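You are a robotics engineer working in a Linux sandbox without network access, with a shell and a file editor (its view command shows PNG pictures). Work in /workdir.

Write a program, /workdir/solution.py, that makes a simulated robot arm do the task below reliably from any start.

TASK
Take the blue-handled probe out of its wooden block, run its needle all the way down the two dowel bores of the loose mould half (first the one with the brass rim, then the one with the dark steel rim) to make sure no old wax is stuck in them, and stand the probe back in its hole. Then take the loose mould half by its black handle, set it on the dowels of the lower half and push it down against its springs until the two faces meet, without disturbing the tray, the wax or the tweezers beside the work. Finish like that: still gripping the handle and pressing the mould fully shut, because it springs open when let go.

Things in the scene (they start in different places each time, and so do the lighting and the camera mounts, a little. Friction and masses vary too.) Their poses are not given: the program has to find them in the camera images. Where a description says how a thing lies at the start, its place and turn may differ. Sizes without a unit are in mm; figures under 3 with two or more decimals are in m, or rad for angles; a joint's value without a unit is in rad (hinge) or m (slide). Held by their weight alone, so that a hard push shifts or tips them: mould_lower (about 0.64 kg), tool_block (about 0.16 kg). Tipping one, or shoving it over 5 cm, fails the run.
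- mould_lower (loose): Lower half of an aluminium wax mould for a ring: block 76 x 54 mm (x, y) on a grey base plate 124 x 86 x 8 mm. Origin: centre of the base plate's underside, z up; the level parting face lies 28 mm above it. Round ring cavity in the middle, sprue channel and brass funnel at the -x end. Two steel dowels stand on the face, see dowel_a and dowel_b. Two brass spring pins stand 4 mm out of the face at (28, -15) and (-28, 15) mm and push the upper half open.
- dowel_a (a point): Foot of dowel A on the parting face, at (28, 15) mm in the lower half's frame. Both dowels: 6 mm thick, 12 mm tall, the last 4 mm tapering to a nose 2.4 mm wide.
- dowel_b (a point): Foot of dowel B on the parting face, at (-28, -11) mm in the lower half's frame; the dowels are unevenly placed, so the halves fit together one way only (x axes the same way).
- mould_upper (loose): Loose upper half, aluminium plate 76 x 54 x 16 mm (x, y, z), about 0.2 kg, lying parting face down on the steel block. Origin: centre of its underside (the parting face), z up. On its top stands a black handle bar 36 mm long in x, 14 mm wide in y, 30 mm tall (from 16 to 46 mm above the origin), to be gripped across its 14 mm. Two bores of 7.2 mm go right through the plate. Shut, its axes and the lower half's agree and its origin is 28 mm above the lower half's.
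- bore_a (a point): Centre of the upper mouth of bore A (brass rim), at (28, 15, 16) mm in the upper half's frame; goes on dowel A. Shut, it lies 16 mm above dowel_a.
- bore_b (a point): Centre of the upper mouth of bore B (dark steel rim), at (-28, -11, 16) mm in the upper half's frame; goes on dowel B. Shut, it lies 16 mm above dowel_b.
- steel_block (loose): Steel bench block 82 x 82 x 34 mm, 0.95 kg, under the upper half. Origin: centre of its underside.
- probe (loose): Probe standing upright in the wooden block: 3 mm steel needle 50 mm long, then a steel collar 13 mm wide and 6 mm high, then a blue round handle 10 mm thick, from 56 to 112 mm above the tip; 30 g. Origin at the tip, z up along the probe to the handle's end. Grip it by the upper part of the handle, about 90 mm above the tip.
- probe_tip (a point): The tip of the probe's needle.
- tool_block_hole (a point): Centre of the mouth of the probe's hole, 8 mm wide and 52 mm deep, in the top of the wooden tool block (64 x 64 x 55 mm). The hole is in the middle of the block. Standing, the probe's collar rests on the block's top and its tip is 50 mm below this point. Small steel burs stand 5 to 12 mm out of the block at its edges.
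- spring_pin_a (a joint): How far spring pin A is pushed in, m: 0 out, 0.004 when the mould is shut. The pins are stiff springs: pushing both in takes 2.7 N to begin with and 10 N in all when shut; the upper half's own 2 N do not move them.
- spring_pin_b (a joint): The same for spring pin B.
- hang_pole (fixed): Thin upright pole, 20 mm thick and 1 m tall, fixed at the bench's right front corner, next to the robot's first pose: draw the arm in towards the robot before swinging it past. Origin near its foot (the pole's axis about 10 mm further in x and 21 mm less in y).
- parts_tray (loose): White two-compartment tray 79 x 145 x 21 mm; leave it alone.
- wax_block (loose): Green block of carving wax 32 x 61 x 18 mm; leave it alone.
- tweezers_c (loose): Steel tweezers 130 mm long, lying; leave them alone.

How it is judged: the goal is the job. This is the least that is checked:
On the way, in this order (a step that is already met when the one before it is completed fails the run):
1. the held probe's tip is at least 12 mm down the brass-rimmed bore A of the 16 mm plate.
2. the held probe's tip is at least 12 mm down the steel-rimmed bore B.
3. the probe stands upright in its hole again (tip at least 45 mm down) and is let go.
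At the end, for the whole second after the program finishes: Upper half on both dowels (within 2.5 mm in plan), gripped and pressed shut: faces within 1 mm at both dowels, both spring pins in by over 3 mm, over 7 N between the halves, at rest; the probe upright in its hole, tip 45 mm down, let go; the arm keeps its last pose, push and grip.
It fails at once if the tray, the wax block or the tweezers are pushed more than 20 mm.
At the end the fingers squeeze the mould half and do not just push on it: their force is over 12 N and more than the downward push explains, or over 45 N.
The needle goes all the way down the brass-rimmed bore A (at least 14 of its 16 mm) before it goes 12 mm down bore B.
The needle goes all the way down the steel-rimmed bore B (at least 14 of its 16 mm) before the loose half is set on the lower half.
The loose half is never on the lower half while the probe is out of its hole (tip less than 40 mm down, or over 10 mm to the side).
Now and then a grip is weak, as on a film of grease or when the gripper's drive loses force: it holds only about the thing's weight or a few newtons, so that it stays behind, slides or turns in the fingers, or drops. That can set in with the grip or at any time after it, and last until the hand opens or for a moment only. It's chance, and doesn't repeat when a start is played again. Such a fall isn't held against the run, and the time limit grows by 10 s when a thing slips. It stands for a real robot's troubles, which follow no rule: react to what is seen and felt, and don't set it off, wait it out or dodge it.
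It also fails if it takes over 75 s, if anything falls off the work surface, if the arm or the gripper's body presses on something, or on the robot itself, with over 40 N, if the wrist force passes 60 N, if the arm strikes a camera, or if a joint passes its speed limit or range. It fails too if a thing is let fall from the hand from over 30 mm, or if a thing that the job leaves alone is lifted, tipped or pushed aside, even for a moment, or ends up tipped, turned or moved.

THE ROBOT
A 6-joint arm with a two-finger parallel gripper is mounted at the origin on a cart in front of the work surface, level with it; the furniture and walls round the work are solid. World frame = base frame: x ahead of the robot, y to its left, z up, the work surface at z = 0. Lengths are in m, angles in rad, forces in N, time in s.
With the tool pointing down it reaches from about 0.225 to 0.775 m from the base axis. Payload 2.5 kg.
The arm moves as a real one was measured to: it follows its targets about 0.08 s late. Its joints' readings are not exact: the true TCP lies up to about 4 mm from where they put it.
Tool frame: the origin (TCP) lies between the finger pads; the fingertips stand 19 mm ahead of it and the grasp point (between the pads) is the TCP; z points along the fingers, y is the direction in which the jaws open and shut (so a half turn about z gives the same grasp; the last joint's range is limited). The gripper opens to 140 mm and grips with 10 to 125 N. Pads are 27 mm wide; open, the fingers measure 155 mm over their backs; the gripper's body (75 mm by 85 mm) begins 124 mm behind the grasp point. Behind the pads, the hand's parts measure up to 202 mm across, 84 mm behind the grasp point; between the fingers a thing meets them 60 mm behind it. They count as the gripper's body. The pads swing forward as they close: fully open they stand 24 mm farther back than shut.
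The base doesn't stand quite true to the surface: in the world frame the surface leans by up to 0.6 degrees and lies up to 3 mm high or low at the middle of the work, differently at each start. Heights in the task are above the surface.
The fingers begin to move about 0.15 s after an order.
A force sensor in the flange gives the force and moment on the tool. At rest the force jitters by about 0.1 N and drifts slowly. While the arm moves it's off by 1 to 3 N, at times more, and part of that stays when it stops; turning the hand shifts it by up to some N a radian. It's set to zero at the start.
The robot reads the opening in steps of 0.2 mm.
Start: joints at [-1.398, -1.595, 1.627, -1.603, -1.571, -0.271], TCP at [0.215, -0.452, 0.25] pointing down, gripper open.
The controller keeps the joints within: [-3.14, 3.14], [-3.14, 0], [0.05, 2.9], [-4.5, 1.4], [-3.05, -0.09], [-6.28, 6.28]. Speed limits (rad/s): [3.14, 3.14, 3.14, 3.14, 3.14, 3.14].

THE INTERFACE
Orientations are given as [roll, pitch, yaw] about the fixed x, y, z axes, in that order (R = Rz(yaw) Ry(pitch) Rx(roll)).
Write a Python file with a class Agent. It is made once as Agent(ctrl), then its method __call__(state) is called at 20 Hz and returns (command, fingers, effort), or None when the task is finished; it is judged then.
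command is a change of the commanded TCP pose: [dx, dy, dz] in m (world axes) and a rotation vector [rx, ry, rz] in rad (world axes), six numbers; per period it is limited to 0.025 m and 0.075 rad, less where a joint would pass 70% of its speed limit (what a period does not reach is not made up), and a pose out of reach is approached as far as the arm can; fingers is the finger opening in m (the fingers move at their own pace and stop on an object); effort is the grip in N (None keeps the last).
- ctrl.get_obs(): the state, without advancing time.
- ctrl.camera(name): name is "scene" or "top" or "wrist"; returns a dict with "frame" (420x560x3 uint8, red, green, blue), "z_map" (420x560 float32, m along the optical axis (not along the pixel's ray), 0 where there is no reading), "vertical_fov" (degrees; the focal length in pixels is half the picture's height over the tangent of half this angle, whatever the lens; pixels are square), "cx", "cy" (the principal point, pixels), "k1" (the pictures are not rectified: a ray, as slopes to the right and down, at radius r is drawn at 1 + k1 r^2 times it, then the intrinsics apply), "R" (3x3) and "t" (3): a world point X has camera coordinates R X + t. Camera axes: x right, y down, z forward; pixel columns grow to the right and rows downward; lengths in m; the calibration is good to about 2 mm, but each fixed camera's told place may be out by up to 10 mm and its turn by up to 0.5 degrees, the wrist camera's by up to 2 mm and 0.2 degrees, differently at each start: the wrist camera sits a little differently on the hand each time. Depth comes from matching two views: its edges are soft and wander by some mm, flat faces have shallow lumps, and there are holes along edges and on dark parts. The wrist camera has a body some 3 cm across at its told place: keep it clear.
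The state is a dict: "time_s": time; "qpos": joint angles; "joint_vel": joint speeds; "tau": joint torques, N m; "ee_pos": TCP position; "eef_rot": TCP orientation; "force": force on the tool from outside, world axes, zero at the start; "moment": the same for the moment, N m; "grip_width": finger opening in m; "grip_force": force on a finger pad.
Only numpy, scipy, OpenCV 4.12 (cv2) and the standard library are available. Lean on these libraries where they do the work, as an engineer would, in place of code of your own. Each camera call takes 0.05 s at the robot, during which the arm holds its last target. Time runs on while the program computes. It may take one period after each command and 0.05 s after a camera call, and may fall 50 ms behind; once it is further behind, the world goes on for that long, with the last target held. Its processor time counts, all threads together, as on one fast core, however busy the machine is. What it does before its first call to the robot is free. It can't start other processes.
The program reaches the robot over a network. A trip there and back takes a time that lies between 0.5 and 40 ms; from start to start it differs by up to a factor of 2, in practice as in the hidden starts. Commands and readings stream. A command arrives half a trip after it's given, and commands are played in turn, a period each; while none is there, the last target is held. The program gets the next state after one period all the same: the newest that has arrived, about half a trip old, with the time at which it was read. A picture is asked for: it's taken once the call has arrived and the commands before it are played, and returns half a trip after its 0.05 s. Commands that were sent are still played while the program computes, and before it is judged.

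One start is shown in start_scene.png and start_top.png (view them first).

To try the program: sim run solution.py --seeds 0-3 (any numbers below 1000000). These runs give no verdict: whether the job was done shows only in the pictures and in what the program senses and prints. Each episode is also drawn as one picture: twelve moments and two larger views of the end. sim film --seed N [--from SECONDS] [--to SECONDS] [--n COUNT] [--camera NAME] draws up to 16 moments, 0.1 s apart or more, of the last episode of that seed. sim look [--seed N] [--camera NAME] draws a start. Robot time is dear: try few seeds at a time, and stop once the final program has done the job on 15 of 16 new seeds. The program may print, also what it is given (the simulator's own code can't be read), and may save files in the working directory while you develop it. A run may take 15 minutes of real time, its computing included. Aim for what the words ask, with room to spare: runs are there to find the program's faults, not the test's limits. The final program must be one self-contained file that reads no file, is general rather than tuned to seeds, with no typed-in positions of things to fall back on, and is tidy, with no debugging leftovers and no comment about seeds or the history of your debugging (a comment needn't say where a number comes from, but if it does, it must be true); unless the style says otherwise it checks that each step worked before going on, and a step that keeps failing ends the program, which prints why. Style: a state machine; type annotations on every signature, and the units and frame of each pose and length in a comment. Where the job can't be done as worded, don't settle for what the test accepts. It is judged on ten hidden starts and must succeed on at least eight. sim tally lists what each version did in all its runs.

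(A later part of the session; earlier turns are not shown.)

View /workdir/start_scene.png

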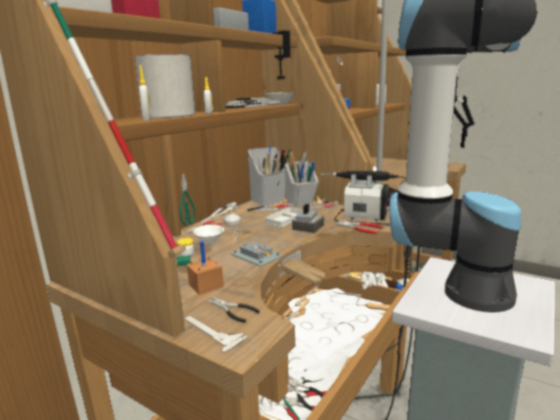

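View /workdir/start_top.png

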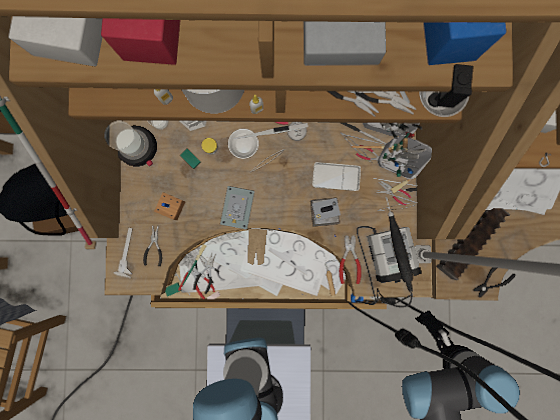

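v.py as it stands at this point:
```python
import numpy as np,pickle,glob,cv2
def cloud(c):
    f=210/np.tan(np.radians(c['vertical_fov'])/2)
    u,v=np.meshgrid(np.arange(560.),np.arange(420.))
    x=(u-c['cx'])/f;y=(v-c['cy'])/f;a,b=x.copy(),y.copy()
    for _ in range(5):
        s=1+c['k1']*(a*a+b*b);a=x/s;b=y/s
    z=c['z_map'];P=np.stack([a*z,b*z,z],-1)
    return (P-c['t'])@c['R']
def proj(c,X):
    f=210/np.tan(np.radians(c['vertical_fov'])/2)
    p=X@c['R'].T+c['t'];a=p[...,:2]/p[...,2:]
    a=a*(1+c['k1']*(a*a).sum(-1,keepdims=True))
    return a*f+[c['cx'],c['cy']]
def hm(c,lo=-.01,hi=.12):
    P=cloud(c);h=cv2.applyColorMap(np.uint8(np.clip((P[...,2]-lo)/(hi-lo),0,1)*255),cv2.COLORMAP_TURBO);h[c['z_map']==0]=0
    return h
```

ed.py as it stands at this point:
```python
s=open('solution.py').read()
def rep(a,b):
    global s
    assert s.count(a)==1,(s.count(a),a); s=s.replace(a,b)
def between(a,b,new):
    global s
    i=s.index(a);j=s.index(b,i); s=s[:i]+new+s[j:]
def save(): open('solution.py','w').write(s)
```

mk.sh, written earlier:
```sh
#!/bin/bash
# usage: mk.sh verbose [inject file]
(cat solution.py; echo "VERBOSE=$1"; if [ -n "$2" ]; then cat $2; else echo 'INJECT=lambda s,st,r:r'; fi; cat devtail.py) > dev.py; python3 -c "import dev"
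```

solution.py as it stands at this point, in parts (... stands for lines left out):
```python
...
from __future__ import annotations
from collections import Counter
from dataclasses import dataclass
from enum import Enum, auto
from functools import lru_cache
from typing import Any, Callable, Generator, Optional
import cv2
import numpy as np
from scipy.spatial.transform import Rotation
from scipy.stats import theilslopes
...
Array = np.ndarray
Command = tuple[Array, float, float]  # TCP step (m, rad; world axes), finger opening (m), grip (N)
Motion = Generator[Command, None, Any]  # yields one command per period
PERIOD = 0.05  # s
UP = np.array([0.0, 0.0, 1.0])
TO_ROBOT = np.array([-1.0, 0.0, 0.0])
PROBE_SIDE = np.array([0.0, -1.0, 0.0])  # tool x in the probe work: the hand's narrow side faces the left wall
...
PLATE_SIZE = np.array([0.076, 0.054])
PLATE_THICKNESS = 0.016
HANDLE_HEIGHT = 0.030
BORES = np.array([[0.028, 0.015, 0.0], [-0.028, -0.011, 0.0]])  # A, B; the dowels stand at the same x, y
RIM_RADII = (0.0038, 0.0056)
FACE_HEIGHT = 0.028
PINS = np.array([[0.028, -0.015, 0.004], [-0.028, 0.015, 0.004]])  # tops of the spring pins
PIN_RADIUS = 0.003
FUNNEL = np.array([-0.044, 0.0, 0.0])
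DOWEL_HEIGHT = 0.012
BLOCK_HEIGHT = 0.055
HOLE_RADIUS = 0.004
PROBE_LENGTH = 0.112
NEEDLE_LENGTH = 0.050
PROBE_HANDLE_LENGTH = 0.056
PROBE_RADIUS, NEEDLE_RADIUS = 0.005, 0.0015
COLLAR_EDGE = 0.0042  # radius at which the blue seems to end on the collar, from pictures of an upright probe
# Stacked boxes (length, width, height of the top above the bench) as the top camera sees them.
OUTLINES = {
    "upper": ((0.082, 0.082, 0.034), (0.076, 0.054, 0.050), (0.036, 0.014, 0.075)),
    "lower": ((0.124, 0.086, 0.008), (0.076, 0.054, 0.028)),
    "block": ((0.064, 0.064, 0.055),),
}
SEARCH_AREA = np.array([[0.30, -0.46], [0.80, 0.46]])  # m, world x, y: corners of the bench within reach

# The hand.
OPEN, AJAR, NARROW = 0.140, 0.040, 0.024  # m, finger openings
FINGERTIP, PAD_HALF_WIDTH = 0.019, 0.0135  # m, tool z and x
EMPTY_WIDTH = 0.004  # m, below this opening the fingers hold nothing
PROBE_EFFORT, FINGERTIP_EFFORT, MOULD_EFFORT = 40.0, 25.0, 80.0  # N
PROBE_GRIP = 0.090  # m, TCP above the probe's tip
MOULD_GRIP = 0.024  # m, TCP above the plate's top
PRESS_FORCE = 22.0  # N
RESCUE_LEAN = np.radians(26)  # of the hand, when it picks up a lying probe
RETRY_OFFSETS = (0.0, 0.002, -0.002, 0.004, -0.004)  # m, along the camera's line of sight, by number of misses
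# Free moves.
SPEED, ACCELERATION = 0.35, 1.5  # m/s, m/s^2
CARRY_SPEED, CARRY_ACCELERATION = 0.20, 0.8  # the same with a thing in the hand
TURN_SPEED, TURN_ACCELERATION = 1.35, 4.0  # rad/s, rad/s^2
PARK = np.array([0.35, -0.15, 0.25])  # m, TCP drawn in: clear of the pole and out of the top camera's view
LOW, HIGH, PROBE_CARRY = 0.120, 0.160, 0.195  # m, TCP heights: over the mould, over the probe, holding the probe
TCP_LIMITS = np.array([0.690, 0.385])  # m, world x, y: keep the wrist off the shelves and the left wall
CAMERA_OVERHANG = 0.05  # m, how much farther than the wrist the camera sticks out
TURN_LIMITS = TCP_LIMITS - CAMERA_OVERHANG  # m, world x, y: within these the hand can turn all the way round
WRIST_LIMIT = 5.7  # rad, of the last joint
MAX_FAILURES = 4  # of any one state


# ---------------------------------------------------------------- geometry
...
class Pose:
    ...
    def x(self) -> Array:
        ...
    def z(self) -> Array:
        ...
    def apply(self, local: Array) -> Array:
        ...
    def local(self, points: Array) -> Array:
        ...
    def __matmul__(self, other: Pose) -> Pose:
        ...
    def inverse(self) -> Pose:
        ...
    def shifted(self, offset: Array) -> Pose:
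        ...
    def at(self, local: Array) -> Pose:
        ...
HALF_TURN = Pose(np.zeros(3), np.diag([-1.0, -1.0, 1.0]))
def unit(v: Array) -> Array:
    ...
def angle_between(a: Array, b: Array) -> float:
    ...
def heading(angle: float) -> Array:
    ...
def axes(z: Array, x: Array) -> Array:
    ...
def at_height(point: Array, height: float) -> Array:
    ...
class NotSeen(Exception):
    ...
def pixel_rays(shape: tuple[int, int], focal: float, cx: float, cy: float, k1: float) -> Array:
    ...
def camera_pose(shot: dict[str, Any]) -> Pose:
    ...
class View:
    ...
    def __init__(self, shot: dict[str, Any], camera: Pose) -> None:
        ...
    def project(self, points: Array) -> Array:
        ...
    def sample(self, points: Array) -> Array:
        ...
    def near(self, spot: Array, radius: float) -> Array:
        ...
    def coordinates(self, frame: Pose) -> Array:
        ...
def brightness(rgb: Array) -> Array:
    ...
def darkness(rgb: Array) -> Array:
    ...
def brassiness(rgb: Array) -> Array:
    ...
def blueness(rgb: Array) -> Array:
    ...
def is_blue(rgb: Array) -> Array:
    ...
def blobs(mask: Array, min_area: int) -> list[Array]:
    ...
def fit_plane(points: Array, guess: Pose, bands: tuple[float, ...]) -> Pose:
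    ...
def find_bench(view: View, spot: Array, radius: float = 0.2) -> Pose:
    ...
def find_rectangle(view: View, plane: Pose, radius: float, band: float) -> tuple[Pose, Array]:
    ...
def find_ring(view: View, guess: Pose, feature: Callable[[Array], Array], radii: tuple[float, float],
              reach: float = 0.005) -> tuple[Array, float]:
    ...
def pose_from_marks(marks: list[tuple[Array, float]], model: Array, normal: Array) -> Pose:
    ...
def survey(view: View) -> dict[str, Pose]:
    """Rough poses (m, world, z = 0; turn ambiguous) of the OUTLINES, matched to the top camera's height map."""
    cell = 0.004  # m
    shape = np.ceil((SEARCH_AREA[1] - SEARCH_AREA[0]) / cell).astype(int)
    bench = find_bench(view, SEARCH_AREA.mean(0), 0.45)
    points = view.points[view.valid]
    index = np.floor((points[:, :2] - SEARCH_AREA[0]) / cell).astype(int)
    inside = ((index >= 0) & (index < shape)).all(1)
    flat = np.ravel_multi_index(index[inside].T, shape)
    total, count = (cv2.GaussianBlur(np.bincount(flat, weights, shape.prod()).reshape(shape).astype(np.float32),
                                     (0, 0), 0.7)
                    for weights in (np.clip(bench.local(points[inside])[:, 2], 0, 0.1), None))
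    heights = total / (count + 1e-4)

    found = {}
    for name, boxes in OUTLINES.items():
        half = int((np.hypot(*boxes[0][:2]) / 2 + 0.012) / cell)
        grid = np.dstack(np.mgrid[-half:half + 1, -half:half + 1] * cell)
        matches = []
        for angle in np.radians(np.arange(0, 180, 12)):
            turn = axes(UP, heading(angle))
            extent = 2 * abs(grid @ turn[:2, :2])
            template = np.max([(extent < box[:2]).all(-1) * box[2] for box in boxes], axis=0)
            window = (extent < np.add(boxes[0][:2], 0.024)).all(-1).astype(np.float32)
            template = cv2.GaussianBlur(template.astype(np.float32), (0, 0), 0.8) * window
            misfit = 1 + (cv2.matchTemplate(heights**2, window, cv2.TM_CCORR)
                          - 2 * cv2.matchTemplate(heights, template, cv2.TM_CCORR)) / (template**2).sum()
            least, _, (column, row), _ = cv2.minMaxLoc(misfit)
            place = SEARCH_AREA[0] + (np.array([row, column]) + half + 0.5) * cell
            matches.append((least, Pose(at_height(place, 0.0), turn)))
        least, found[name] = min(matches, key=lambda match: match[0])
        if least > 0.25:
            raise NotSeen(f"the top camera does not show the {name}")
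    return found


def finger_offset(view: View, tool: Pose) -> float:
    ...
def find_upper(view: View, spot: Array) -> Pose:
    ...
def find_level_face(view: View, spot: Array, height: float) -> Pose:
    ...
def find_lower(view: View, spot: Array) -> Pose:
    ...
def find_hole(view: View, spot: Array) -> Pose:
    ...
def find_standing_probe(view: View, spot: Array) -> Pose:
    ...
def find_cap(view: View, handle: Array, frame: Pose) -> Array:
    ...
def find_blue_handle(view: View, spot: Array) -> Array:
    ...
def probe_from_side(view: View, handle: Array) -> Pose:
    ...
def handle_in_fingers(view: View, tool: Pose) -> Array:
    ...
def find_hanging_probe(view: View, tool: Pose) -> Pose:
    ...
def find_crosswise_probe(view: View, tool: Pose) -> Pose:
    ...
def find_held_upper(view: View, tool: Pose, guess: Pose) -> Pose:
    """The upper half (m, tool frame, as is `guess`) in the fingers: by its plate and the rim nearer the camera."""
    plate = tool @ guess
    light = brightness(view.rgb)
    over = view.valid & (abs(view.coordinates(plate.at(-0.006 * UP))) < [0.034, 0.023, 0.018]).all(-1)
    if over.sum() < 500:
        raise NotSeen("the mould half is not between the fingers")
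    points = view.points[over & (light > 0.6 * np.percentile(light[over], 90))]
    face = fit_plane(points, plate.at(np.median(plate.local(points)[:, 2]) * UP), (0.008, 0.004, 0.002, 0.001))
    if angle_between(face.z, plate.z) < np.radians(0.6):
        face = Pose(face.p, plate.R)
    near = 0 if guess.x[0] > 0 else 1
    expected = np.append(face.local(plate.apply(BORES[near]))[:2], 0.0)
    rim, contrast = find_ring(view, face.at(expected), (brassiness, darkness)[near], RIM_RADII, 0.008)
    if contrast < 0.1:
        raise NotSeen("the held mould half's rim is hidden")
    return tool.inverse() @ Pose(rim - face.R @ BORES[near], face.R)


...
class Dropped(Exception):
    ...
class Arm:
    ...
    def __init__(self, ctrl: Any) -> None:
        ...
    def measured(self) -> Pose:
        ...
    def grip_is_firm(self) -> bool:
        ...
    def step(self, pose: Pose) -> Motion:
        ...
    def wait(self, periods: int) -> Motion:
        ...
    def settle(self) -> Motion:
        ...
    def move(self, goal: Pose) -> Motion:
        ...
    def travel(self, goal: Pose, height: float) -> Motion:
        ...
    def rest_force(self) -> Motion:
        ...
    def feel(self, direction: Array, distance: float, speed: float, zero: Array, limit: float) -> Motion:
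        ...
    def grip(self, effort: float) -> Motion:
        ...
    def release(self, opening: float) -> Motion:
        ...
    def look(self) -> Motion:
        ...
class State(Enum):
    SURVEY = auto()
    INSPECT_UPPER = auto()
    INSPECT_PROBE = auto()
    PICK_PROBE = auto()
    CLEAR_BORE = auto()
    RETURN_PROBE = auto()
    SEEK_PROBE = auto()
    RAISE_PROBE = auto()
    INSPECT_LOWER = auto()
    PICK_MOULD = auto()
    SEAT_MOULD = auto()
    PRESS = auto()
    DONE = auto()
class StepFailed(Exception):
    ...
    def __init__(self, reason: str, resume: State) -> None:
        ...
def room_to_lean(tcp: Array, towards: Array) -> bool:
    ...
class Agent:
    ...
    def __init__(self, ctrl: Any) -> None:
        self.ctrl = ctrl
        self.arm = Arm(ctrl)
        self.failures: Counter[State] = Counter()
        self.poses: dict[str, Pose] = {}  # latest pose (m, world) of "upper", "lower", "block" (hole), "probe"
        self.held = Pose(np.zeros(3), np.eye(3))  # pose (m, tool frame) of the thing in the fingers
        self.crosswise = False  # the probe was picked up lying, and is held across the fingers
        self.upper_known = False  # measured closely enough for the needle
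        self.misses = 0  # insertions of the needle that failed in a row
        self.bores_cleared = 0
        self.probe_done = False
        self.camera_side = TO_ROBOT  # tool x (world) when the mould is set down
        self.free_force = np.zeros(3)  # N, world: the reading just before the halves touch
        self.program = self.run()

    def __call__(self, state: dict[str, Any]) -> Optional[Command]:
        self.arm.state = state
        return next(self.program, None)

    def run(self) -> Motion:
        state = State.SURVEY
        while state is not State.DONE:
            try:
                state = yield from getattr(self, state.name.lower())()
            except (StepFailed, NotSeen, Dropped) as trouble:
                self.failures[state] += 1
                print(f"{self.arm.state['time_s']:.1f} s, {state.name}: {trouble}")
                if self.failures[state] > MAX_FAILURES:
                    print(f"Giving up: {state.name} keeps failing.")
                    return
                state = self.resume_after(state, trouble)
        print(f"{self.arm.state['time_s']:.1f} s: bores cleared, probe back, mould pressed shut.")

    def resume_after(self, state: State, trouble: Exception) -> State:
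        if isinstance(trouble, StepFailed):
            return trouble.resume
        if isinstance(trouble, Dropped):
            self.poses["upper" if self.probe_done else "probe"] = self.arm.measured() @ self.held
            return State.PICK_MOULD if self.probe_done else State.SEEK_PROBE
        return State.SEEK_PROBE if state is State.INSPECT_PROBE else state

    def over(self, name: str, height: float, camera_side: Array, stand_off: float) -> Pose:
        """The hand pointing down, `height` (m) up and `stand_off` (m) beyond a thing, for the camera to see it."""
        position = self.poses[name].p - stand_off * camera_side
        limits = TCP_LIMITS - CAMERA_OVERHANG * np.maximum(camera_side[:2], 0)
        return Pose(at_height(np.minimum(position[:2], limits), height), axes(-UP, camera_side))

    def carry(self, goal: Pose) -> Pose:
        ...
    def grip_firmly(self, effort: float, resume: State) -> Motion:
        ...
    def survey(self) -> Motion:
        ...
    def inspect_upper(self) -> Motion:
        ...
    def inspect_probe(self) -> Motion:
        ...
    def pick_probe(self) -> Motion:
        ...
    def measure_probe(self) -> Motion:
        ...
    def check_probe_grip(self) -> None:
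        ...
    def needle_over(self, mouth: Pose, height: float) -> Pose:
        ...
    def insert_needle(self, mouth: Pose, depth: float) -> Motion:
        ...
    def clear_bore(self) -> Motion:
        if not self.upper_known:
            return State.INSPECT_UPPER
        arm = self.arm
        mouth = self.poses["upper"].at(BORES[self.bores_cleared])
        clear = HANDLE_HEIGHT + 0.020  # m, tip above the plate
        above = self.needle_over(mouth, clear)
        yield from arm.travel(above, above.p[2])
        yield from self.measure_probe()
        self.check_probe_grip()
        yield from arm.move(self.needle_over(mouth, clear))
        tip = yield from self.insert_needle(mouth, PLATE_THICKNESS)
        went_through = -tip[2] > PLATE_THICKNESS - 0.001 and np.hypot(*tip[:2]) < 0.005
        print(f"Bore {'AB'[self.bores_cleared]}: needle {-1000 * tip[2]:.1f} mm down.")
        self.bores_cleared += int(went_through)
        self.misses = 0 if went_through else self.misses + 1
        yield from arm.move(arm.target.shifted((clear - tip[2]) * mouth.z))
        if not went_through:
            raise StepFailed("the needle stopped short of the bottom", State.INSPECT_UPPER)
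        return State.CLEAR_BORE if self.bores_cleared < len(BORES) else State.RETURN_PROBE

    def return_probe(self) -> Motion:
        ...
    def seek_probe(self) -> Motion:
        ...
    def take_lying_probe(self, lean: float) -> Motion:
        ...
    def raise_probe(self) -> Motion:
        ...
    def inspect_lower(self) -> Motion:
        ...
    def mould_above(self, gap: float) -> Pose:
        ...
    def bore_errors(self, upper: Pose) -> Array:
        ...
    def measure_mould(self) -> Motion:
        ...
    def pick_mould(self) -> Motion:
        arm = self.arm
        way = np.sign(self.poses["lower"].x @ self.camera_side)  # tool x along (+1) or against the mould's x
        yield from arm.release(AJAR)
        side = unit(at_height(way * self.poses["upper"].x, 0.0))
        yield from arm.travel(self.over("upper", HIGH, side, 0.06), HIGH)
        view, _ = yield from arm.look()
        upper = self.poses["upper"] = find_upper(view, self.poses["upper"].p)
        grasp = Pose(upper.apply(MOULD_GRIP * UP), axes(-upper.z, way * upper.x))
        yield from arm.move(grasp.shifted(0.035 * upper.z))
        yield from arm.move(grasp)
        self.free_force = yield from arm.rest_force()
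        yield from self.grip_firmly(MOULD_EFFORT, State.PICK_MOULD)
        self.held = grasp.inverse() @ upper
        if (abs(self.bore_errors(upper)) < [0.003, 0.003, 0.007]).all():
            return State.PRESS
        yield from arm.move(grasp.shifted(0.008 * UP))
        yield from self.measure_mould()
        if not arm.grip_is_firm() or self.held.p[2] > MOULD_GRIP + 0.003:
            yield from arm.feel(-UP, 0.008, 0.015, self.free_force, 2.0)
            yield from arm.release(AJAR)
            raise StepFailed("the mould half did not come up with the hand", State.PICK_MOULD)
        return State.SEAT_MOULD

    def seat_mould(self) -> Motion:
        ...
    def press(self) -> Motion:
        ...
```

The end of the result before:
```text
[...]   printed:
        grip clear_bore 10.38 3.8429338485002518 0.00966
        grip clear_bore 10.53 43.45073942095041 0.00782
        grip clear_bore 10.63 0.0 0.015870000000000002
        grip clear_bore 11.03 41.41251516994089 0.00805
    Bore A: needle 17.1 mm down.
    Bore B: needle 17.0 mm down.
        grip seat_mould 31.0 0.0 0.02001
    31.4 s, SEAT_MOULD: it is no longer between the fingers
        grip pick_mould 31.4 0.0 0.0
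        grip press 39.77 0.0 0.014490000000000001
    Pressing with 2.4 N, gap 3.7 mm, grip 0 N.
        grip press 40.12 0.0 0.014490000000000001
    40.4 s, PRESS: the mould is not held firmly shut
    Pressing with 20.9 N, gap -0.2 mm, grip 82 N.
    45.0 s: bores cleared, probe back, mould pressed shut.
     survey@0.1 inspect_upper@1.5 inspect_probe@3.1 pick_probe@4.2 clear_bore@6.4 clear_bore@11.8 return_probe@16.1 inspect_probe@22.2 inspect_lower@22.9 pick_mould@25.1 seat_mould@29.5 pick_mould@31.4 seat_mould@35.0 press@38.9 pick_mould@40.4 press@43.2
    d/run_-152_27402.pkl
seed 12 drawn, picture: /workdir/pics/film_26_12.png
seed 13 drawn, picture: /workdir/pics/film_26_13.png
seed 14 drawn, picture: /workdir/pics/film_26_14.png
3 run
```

```bash
cd /workdir; python3 - <<'E'
import solution as S
from solution import *
from v import hm
import pickle,glob
np.set_printoptions(precision=2,suppress=True,linewidth=170)
D=pickle.load(open('d/run_90_27323.pkl','rb'))
c=D['shots'][-1][3];cv2.imwrite('a.png',cv2.resize(np.hstack([c['frame'][...,::-1],hm(c,0,.09)]),None,fx=1.6,fy=1.6))
f=S.find_rectangle
def g(*a):
    r=f(*a);print('   rect',a[1].p*1e3,a[1].z,r[1]*1e3);return r
S.find_rectangle=g
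print(D['poses'])
try: find_upper(View(c,camera_pose(c)),D['poses']['upper'][0])
except Exception as e: print(e)
E
```

View /workdir/a.png

```text
{'upper': (array([0.65, 0.28, 0.  ]), array([[ 0.91, -0.41,  0.  ],
       [ 0.41,  0.91,  0.  ],
       [-0.  ,  0.  ,  1.  ]])), 'lower': (array([0.58, 0.09, 0.  ]), array([[-0.98, -0.21,  0.  ],
       [ 0.21, -0.98,  0.  ],
       [ 0.  ,  0.  ,  1.  ]])), 'block': (array([0.65, 0.28, 0.  ]), array([[ 0.91, -0.41,  0.  ],
       [ 0.41,  0.91,  0.  ],
       [-0.  ,  0.  ,  1.  ]])), 'probe': (array([0.65, 0.28, 0.  ]), array([[ 0.91, -0.41,  0.  ],
       [ 0.41,  0.91,  0.  ],
       [-0.  ,  0.  ,  1.  ]]))}
   rect [721.04 337.28  -1.27] [0.04 0.02 1.  ] [119.86  86.95]
the face under the handle is not the mould plate
```

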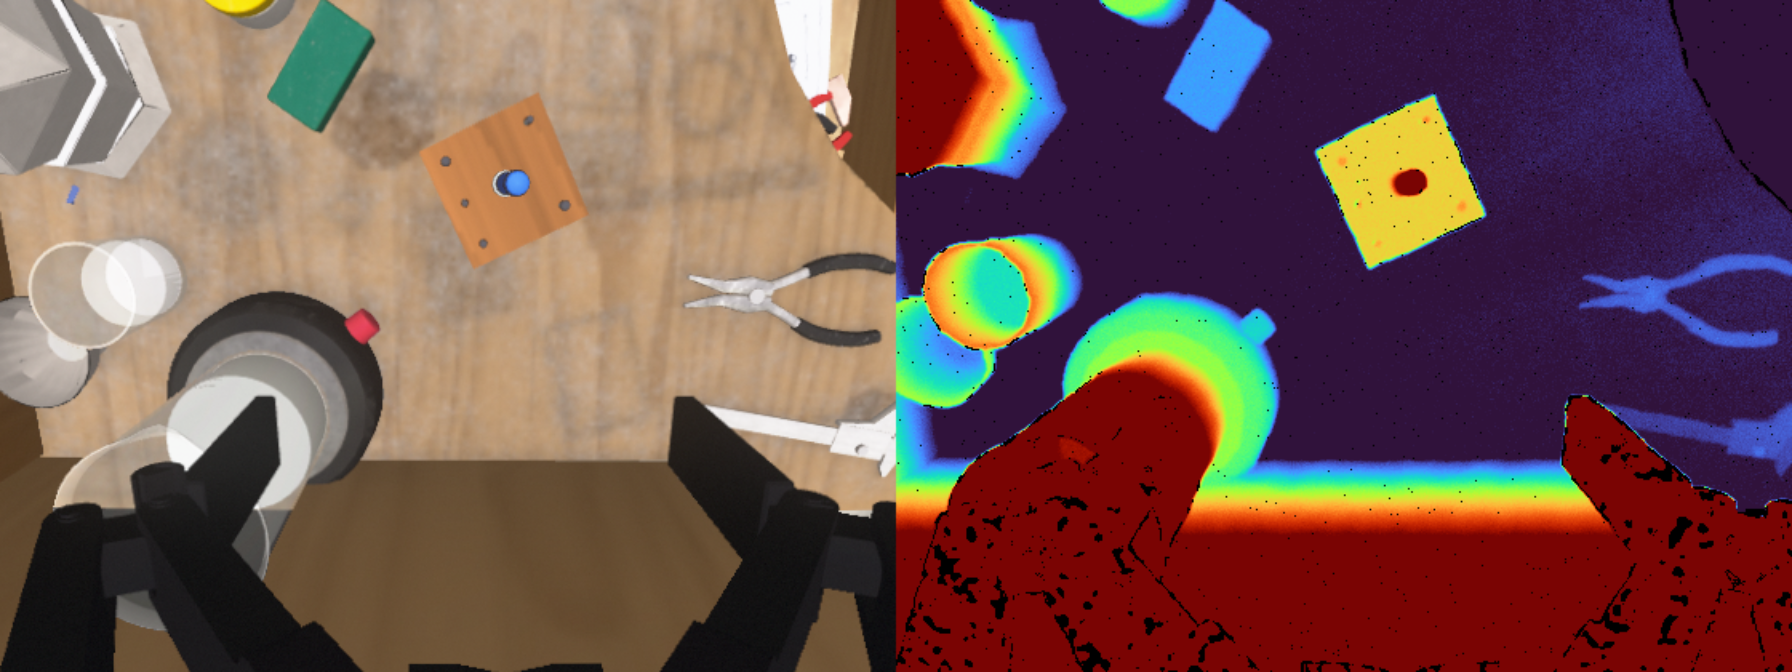

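```bash
cd /workdir; python3 - <<'E'
from ed import *
rep('''    total, count = (cv2.GaussianBlur(np.bincount(flat, weights, shape.prod()).reshape(shape).astype(np.float32),
                                     (0, 0), 0.7)
                    for weights in (np.clip(bench.local(points[inside])[:, 2], 0, 0.1), None))
    heights = total / (count + 1e-4)
''','''    raised, rgb = np.clip(bench.local(points[inside])[:, 2], 0, 0.07), view.rgb[view.valid][inside]
    wooden = rgb[:, 0] > 1.6 * rgb[:, 2] + 10
    wood, metal, count = (
        cv2.GaussianBlur(np.bincount(flat, weights, shape.prod()).reshape(shape).astype(np.float32), (0, 0), 0.7)
        for weights in (raised * wooden, raised * ~wooden, None))
''')
rep('''        half = int((np.hypot''','''        heights = (wood if name == "block" else metal) / (count + 1e-4)
        half = int((np.hypot''')
rep("(0.036, 0.014, 0.075)","(0.036, 0.014, 0.070)")
save()
E
cat > t6.py <<'E'
import solution as S
from solution import *
from v import hm
import pickle,glob
np.set_printoptions(precision=3,suppress=True,linewidth=170)
mm=cv2.minMaxLoc;maps=[]
def rec(m): maps.append(m); return mm(m)
cv2.minMaxLoc=rec
ims=[]
for f in sorted(glob.glob('d/run*')):
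    D=pickle.load(open(f,'rb'));c=[s[3] for s in D['shots'] if s[2]=='top'][0];maps.clear()
    try: r=survey(View(c,camera_pose(c)))
    except NotSeen as e: print(f,e);continue
    out=[]
    for k,n in enumerate(r):
        m=np.min(maps[15*k:15*k+15],0);i,j=np.unravel_index(m.argmin(),m.shape);b=m.min();m[max(i-12,0):i+12,max(j-12,0):j+12]=9
        out.append('%s %s %.2f/%.2f'%(n,r[n].p[:2],b,m.min()))
    print(f[6:10],*out)
    im=c['frame'][130:250,110:400,::-1].copy()
    for n,col in zip(r,((0,0,255),(0,255,0),(255,0,0))): cv2.circle(im,tuple(np.int32(View(c,camera_pose(c)).project(r[n].p+UP*.04)-[110,130])),2,col,-1)
    ims.append(im)
ims=(ims+[ims[0]*0]*3)[:(len(ims)+3)//4*4]
cv2.imwrite('a.png',cv2.resize(np.vstack([np.hstack(ims[i:i+4]) for i in range(0,len(ims),4)]),None,fx=1.6,fy=1.6))
D=pickle.load(open('d/run_90_27323.pkl','rb'));c=D['shots'][-1][3];v=View(c,camera_pose(c));P=v.points[v.valid&(brightness(v.rgb)>60)]
P=P[(P[:,0]>.68)&(P[:,0]<.82)&(P[:,1]>.32)&(P[:,1]<.44)]
for z in np.arange(.02,.26,.02):
    Q=P[abs(P[:,2]-z)<.01]
    if len(Q)>9: print(round(z,2),len(Q),np.percentile(Q[:,:2],2,axis=0),np.percentile(Q[:,:2],98,axis=0))
E
python3 t6.py
```

View /workdir/a.png

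```text
-100 upper [0.586 0.05 ] 0.03/0.25 lower [ 0.614 -0.09 ] 0.05/0.48 block [0.574 0.374] 0.07/0.79
-122 upper [0.622 0.042] 0.04/0.28 lower [ 0.606 -0.114] 0.03/0.58 block [0.558 0.258] 0.07/0.84
-122 upper [0.634 0.094] 0.02/0.29 lower [ 0.642 -0.118] 0.02/0.57 block [0.55  0.238] 0.07/0.85
-131 upper [0.59  0.138] 0.03/0.24 lower [ 0.626 -0.126] 0.04/0.50 block [0.622 0.354] 0.10/0.85
-134 upper [0.542 0.138] 0.04/0.29 lower [ 0.59  -0.134] 0.03/0.49 block [0.634 0.23 ] 0.09/0.66
-152 upper [0.598 0.094] 0.03/0.29 lower [ 0.598 -0.142] 0.03/0.50 block [0.626 0.33 ] 0.10/0.83
-205 upper [0.59  0.042] 0.02/0.28 lower [ 0.598 -0.206] 0.03/0.53 block [0.546 0.206] 0.07/0.88
-80_ upper [ 0.554 -0.222] 0.03/0.31 lower [ 0.622 -0.07 ] 0.03/0.44 block [0.63  0.306] 0.07/0.81
53_2 upper [ 0.562 -0.158] 0.03/0.29 lower [0.574 0.054] 0.03/0.48 block [0.594 0.25 ] 0.06/0.81
64_2 upper [ 0.658 -0.082] 0.03/0.27 lower [0.562 0.058] 0.04/0.46 block [0.578 0.282] 0.07/0.84
77_2 upper [ 0.606 -0.094] 0.04/0.25 lower [0.594 0.086] 0.05/0.51 block [0.57 0.29] 0.08/0.85
82_2 upper [ 0.566 -0.15 ] 0.05/0.24 lower [0.57  0.098] 0.05/0.52 block [0.546 0.322] 0.07/0.81
89_2 upper [ 0.678 -0.102] 0.03/0.27 lower [0.602 0.09 ] 0.03/0.46 block [0.57  0.206] 0.08/0.86
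90_2 upper [ 0.71  -0.054] 0.03/0.25 lower [0.578 0.09 ] 0.03/0.59 block [0.65  0.278] 0.08/0.90
0.02 786 [0.682 0.322] [0.819 0.438]
0.04 4631 [0.689 0.335] [0.817 0.437]
0.06 1679 [0.683 0.323] [0.818 0.437]
0.08 2067 [0.683 0.35 ] [0.8   0.437]
0.1 2458 [0.683 0.35 ] [0.801 0.438]
0.12 2956 [0.683 0.35 ] [0.802 0.438]
0.14 2977 [0.682 0.349] [0.801 0.438]
0.16 3456 [0.682 0.347] [0.8   0.438]
0.18 1262 [0.681 0.345] [0.796 0.438]
0.2 94 [0.687 0.336] [0.806 0.423]
0.22 54 [0.687 0.331] [0.766 0.402]
0.24 16 [0.686 0.335] [0.753 0.368]
```

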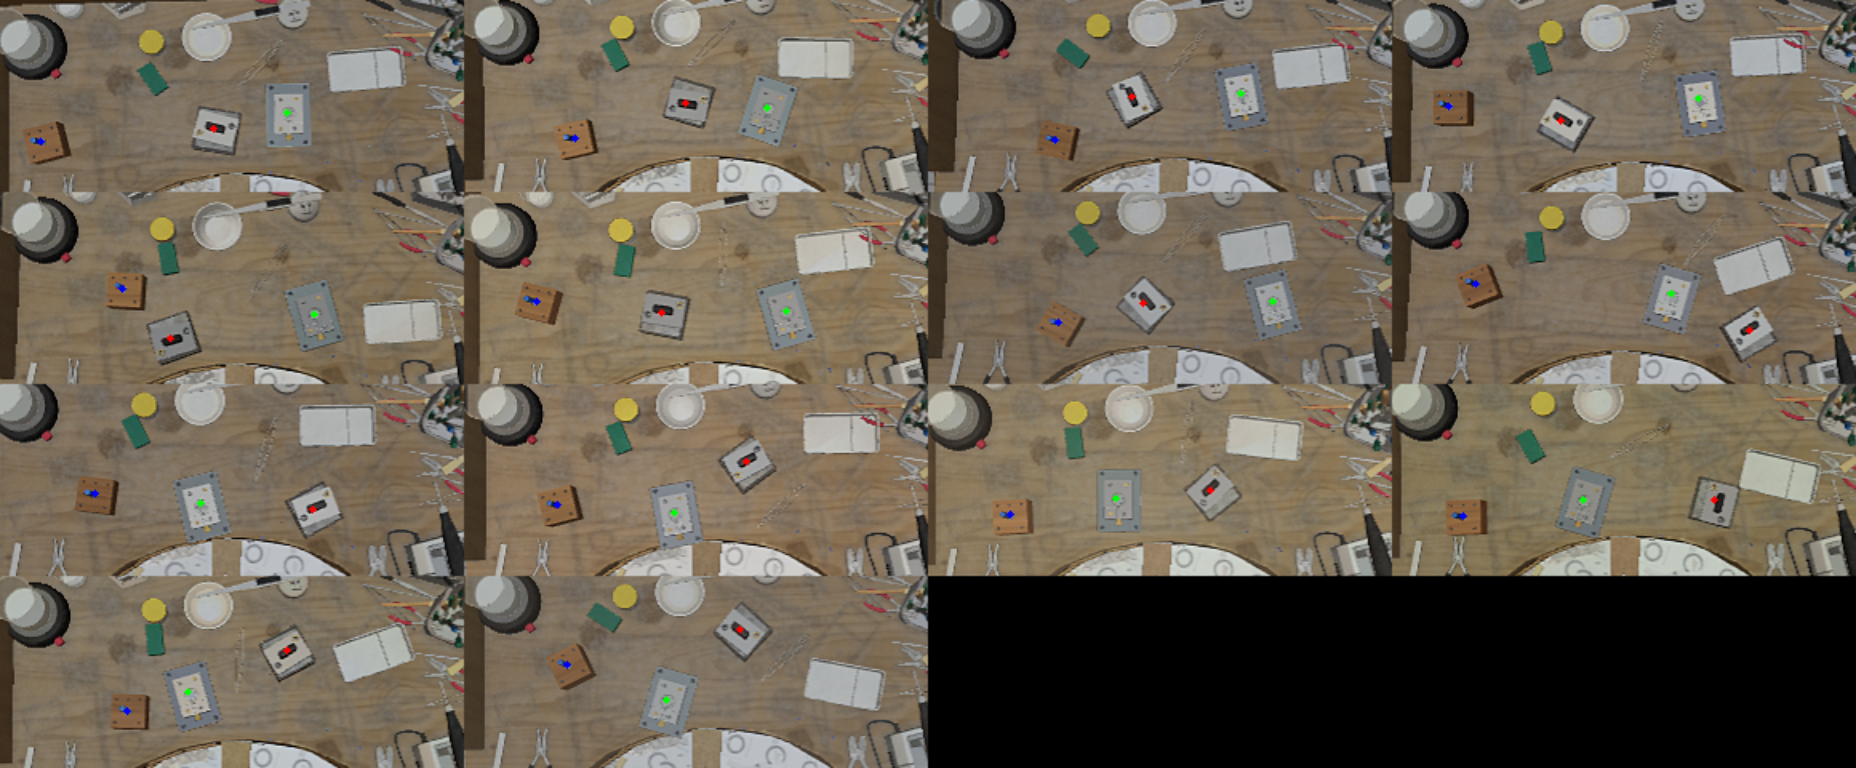

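```bash
cd /workdir; python3 - <<'E'
from ed import *
rep("    inside = ((index >= 0) & (index < shape)).all(1)\n","    inside = ((index >= 0) & (index < shape)).all(1) & (points[:, 2] < 0.2)  # not the shelves\n")
rep("[0.80, 0.46]]","[0.84, 0.46]]")
save()
E
python3 t6.py | head -14; (cat solution.py; cat <<'E'
class Agent:
    def __init__(s,c): s.c=c
    def __call__(s,st):
        c=s.c.camera('top');v=View(c,camera_pose(c));r=survey(v);P=v.points[v.valid]
        P=P[(abs(P[:,1])<.3)&(P[:,0]>.6)&(abs(P[:,2]-.38)<.015)]
        print('POS',*['%s %.3f %.3f %3.0f'%(k,*p.p[:2],np.degrees(np.arctan2(p.x[1],p.x[0]))) for k,p in r.items()],'shelf %.3f'%np.percentile(P[:,0],2))
E
) > sv.py; sim run sv.py --seeds 100-129 | grep -E "POS|Error|NotSeen" | sort -k3
```

```text
-100 upper [0.586 0.05 ] 0.03/0.25 lower [ 0.614 -0.09 ] 0.05/0.48 block [0.574 0.374] 0.07/0.47
-122 upper [0.622 0.042] 0.04/0.28 lower [ 0.606 -0.114] 0.03/0.53 block [0.558 0.258] 0.07/0.47
-122 upper [0.634 0.094] 0.02/0.29 lower [ 0.642 -0.118] 0.02/0.56 block [0.55  0.238] 0.07/0.46
-131 upper [0.59  0.138] 0.03/0.25 lower [ 0.626 -0.126] 0.04/0.49 block [0.622 0.354] 0.10/0.45
-134 upper [0.542 0.138] 0.04/0.29 lower [ 0.59  -0.134] 0.03/0.50 block [0.634 0.23 ] 0.09/0.48
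-152 upper [0.598 0.094] 0.03/0.29 lower [ 0.598 -0.142] 0.03/0.47 block [0.626 0.33 ] 0.10/0.44
-205 upper [0.59  0.042] 0.02/0.28 lower [ 0.598 -0.206] 0.03/0.53 block [0.546 0.206] 0.07/0.46
-80_ upper [ 0.554 -0.222] 0.03/0.30 lower [ 0.622 -0.07 ] 0.03/0.43 block [0.63  0.306] 0.07/0.44
53_2 upper [ 0.562 -0.158] 0.03/0.28 lower [0.574 0.054] 0.03/0.46 block [0.594 0.25 ] 0.06/0.47
64_2 upper [ 0.658 -0.082] 0.03/0.27 lower [0.562 0.058] 0.03/0.46 block [0.578 0.282] 0.07/0.48
77_2 upper [ 0.602 -0.098] 0.04/0.29 lower [0.594 0.086] 0.05/0.49 block [0.57 0.29] 0.08/0.47
82_2 upper [ 0.566 -0.15 ] 0.05/0.24 lower [0.57  0.098] 0.05/0.51 block [0.546 0.322] 0.07/0.48
89_2 upper [ 0.678 -0.102] 0.03/0.29 lower [0.602 0.09 ] 0.03/0.44 block [0.57  0.206] 0.08/0.46
90_2 upper [ 0.71  -0.054] 0.03/0.25 lower [0.578 0.09 ] 0.03/0.45 block [0.65  0.278] 0.08/0.46
    POS upper 0.550 0.182 168 lower 0.606 -0.118 168 block 0.622 0.298 108 shelf 0.761
    POS upper 0.554 -0.206 108 lower 0.610 0.062  12 block 0.586 0.358  96 shelf 0.758
    POS upper 0.566 -0.170 132 lower 0.574 0.102 156 block 0.650 0.294  72 shelf 0.763
    POS upper 0.570 0.002  24 lower 0.594 -0.130   0 block 0.582 0.254  84 shelf 0.744
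    POS upper 0.574 0.122   0 lower 0.582 -0.130 168 block 0.594 0.306  96 shelf 0.772
    POS upper 0.582 0.030  72 lower 0.562 -0.146   0 block 0.638 0.302 120 shelf 0.762
    POS upper 0.582 0.126 108 lower 0.582 -0.182  24 block 0.526 0.254  84 shelf 0.759
    POS upper 0.586 -0.086   0 lower 0.590 0.054 168 block 0.570 0.222 168 shelf 0.755
    POS upper 0.590 -0.226 108 lower 0.574 0.050   0 block 0.582 0.202 108 shelf 0.770
    POS upper 0.590 0.026   0 lower 0.610 -0.130  12 block 0.590 0.270 156 shelf 0.755
    POS upper 0.594 -0.106  36 lower 0.570 0.054  12 block 0.602 0.246  96 shelf 0.761
    POS upper 0.594 0.046  48 lower 0.626 -0.098  12 block 0.582 0.170  96 shelf 0.759
    POS upper 0.594 0.122 108 lower 0.618 -0.082 156 block 0.602 0.354  12 shelf 0.762
    POS upper 0.598 -0.138 132 lower 0.590 0.082 168 block 0.622 0.298 156 shelf 0.755
    POS upper 0.598 0.014  72 lower 0.594 -0.126 168 block 0.562 0.230 108 shelf 0.769
    POS upper 0.598 0.070  24 lower 0.618 -0.150 168 block 0.594 0.290  96 shelf 0.761
    POS upper 0.606 -0.242  24 lower 0.646 0.006   0 block 0.610 0.218  84 shelf 0.773
    POS upper 0.610 -0.082  96 lower 0.606 0.118  12 block 0.638 0.274  72 shelf 0.761
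    POS upper 0.610 0.002 168 lower 0.574 -0.146  12 block 0.610 0.242 156 shelf 0.754
    POS upper 0.614 0.030 156 lower 0.578 -0.158  12 block 0.550 0.174  84 shelf 0.759
    POS upper 0.622 0.002   0 lower 0.550 -0.138   0 block 0.562 0.282 156 shelf 0.751
    POS upper 0.626 0.002 120 lower 0.586 -0.186  12 block 0.566 0.270 108 shelf 0.749
    POS upper 0.630 -0.134 132 lower 0.566 0.078   0 block 0.654 0.302  24 shelf 0.764
    POS upper 0.638 0.054  96 lower 0.670 -0.138  12 block 0.566 0.206 156 shelf 0.764
    POS upper 0.642 0.126  72 lower 0.570 -0.150   0 block 0.554 0.242 156 shelf 0.760
    POS upper 0.646 -0.118  96 lower 0.566 0.102  24 block 0.654 0.254  24 shelf 0.759
    POS upper 0.666 -0.074  84 lower 0.574 0.058 168 block 0.586 0.174  60 shelf 0.760
    POS upper 0.670 -0.150  72 lower 0.610 0.006 168 block 0.614 0.322 156 shelf 0.761
    POS upper 0.694 -0.074  60 lower 0.642 0.098  12 block 0.594 0.294  96 shelf 0.764
    POS upper 0.694 -0.090  84 lower 0.598 0.178  12 block 0.646 0.314  24 shelf 0.780
```

```bash
cd /workdir; python3 - <<'E'
from ed import *
rep("CAMERA_OVERHANG = 0.05","SHELF_LIMIT = 0.703  # m, world x: the farthest the hand's axis may be as it passes the lower shelf\nSHELF_UNDERSIDE = 0.335  # m, world z\nMAX_LEAN = np.radians(7)  # away from the shelf: the needle still passes through a bore\nCAMERA_OVERHANG = 0.05")
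rep("class Agent:",'''def leaning_from_shelf(pose: Pose, pivot_depth: float) -> Pose:
    """`pose` (z up) tipped about a point `pivot_depth` (m) below it, just so far that a hand on its z axis has room."""
    pivot = pose.apply(-pivot_depth * UP)
    lean = np.clip((pivot[0] - SHELF_LIMIT) / (SHELF_UNDERSIDE - pivot[2]), 0.0, MAX_LEAN)  # rad
    return Pose(pivot, Rotation.from_euler("y", -lean).as_matrix() @ pose.R).at(pivot_depth * UP)


class Agent:''')
rep('''mouth = self.poses["upper"].at(BORES[self.bores_cleared])''','''mouth = leaning_from_shelf(self.poses["upper"].at(BORES[self.bores_cleared]), PLATE_THICKNESS / 2)''')
rep('''        grasp = Pose(upper.apply(MOULD_GRIP * UP), axes(-upper.z, way * upper.x))
        yield from arm.move(grasp.shifted(0.035 * upper.z))
''','''        handle = leaning_from_shelf(upper.at(MOULD_GRIP * UP), 0.0)
        grasp = Pose(handle.p, axes(-handle.z, way * handle.x))
        yield from arm.move(grasp.at(-0.035 * UP))
''')
rep('''    if angle_between(face.z, plate.z) < np.radians(0.6):
        face = Pose(face.p, plate.R)
    near = 0 if guess.x[0] > 0 else 1
''','''    normal = -tool.z if angle_between(face.z, -tool.z) < np.radians(0.6) else face.z
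    face = Pose(face.p, axes(normal, np.sign(guess.x[0]) * tool.x))  # the pads line the handle up with tool x
    near = 0 if guess.x[0] > 0 else 1
''')
rep('''        position = self.poses[name].p - stand_off * camera_side
''','''        sidestep = (0.0, 0.02, -0.02)[self.failures[self.state] % 3]  # m: a fresh viewpoint after a failure
        position = self.poses[name].p - stand_off * camera_side + sidestep * np.cross(UP, camera_side)
''')
between("    def run(self)","    def over(",'''    def run(self) -> Motion:
        while self.state is not State.DONE:
            try:
                self.state = yield from getattr(self, self.state.name.lower())()
            except (StepFailed, NotSeen, Dropped) as trouble:
                self.failures[self.state] += 1
                print(f"{self.arm.state['time_s']:.1f} s, {self.state.name}: {trouble}")
                if self.failures[self.state] > MAX_FAILURES:
                    print(f"Giving up: {self.state.name} keeps failing.")
                    return
                self.state = self.resume_after(trouble)
        print(f"{self.arm.state['time_s']:.1f} s: bores cleared, probe back, mould pressed shut.")

    def resume_after(self, trouble: Exception) -> State:
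        if isinstance(trouble, StepFailed):
            return trouble.resume
        if isinstance(trouble, Dropped):
            self.poses["upper" if self.probe_done else "probe"] = self.arm.measured() @ self.held
            return State.PICK_MOULD if self.probe_done else State.SEEK_PROBE
        return State.SEEK_PROBE if self.state is State.INSPECT_PROBE else self.state

''')
rep("        self.failures: Counter","        self.state = State.SURVEY\n        self.failures: Counter")
save()
E
./mk.sh 0 && sim run dev.py --seeds 13,8,15,16
```

```text
seed 13: ran (50.17 s, 0.23 s of it while the program computed)
  peaks (forces smoothed over 0.04 s; joint_speed as a share of its limit): {'wrist_N': 19.35, 'joint_speed': 0.43}
  printed:
        grip pick_probe 6.13 23.610893189907074 0.00874
    6.6 s, PICK_PROBE: the grip on the probe has weakened
        grip return_probe 11.09 22.832787930965424 0.00874
    Bore A: needle 17.3 mm down.
    Bore B: needle 16.9 mm down.
    Pressing with 21.2 N, gap 0.4 mm, grip 82 N.
    48.7 s: bores cleared, probe back, mould pressed shut.
     survey@0.1 inspect_upper@1.4 inspect_probe@3.0 pick_probe@4.4 return_probe@6.6 inspect_probe@11.7 pick_probe@12.3 clear_bore@14.5 clear_bore@20.5 return_probe@24.8 inspect_probe@31.4 inspect_lower@32.1 inspect_lower@34.3 pick_mould@37.8 seat_mould@42.3 press@46.9
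    d/run_78_27825.pkl
seed 8: ran (36.98 s, 0.11 s of it while the program computed)
  peaks (forces smoothed over 0.04 s; joint_speed as a share of its limit): {'wrist_N': 19.37, 'joint_speed': 0.42}
  printed:
    Bore A: needle 16.7 mm down.
    Bore B: needle 17.0 mm down.
    Pressing with 21.1 N, gap -0.0 mm, grip 81 N.
    35.6 s: bores cleared, probe back, mould pressed shut.
     survey@0.1 inspect_upper@1.4 inspect_probe@2.9 pick_probe@4.2 clear_bore@6.5 clear_bore@12.2 return_probe@16.6 inspect_probe@23.2 inspect_lower@23.9 pick_mould@25.8 seat_mould@29.7 press@33.8
    d/run_90_27793.pkl
seed 15: ran (36.74 s, 0.11 s of it while the program computed)
  peaks (forces smoothed over 0.04 s; joint_speed as a share of its limit): {'wrist_N': 19.08, 'joint_speed': 0.42}
  printed:
    Bore A: needle 16.5 mm down.
    Bore B: needle 17.0 mm down.
    Pressing with 21.0 N, gap 0.1 mm, grip 82 N.
    35.4 s: bores cleared, probe back, mould pressed shut.
     survey@0.1 inspect_upper@1.4 inspect_probe@2.9 pick_probe@4.3 clear_bore@6.6 clear_bore@12.4 return_probe@16.7 inspect_probe@23.5 inspect_lower@24.1 pick_mould@26.5 seat_mould@29.8 press@33.6
    d/run_-211_27795.pkl
seed 16: ran (36.28 s, 0.17 s of it while the program computed)
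  peaks (forces smoothed over 0.04 s; joint_speed as a share of its limit): {'wrist_N': 19.54, 'joint_speed': 0.5}
  printed:
    Bore A: needle 16.7 mm down.
    Bore B: needle 16.2 mm down.
    Pressing with 21.2 N, gap 0.3 mm, grip 81 N.
    34.9 s: bores cleared, probe back, mould pressed shut.
     survey@0.1 inspect_upper@1.5 inspect_probe@3.0 pick_probe@3.9 clear_bore@6.0 clear_bore@10.8 return_probe@15.1 inspect_probe@20.7 inspect_lower@21.3 pick_mould@23.4 seat_mould@28.2 press@33.1
    d/run_-162_27799.pkl
seed 8 drawn, picture: /workdir/pics/film_60_8.png
seed 13 drawn, picture: /workdir/pics/film_60_13.png
seed 15 drawn, picture: /workdir/pics/film_60_15.png
seed 16 drawn, picture: /workdir/pics/film_60_16.png
4 run
```

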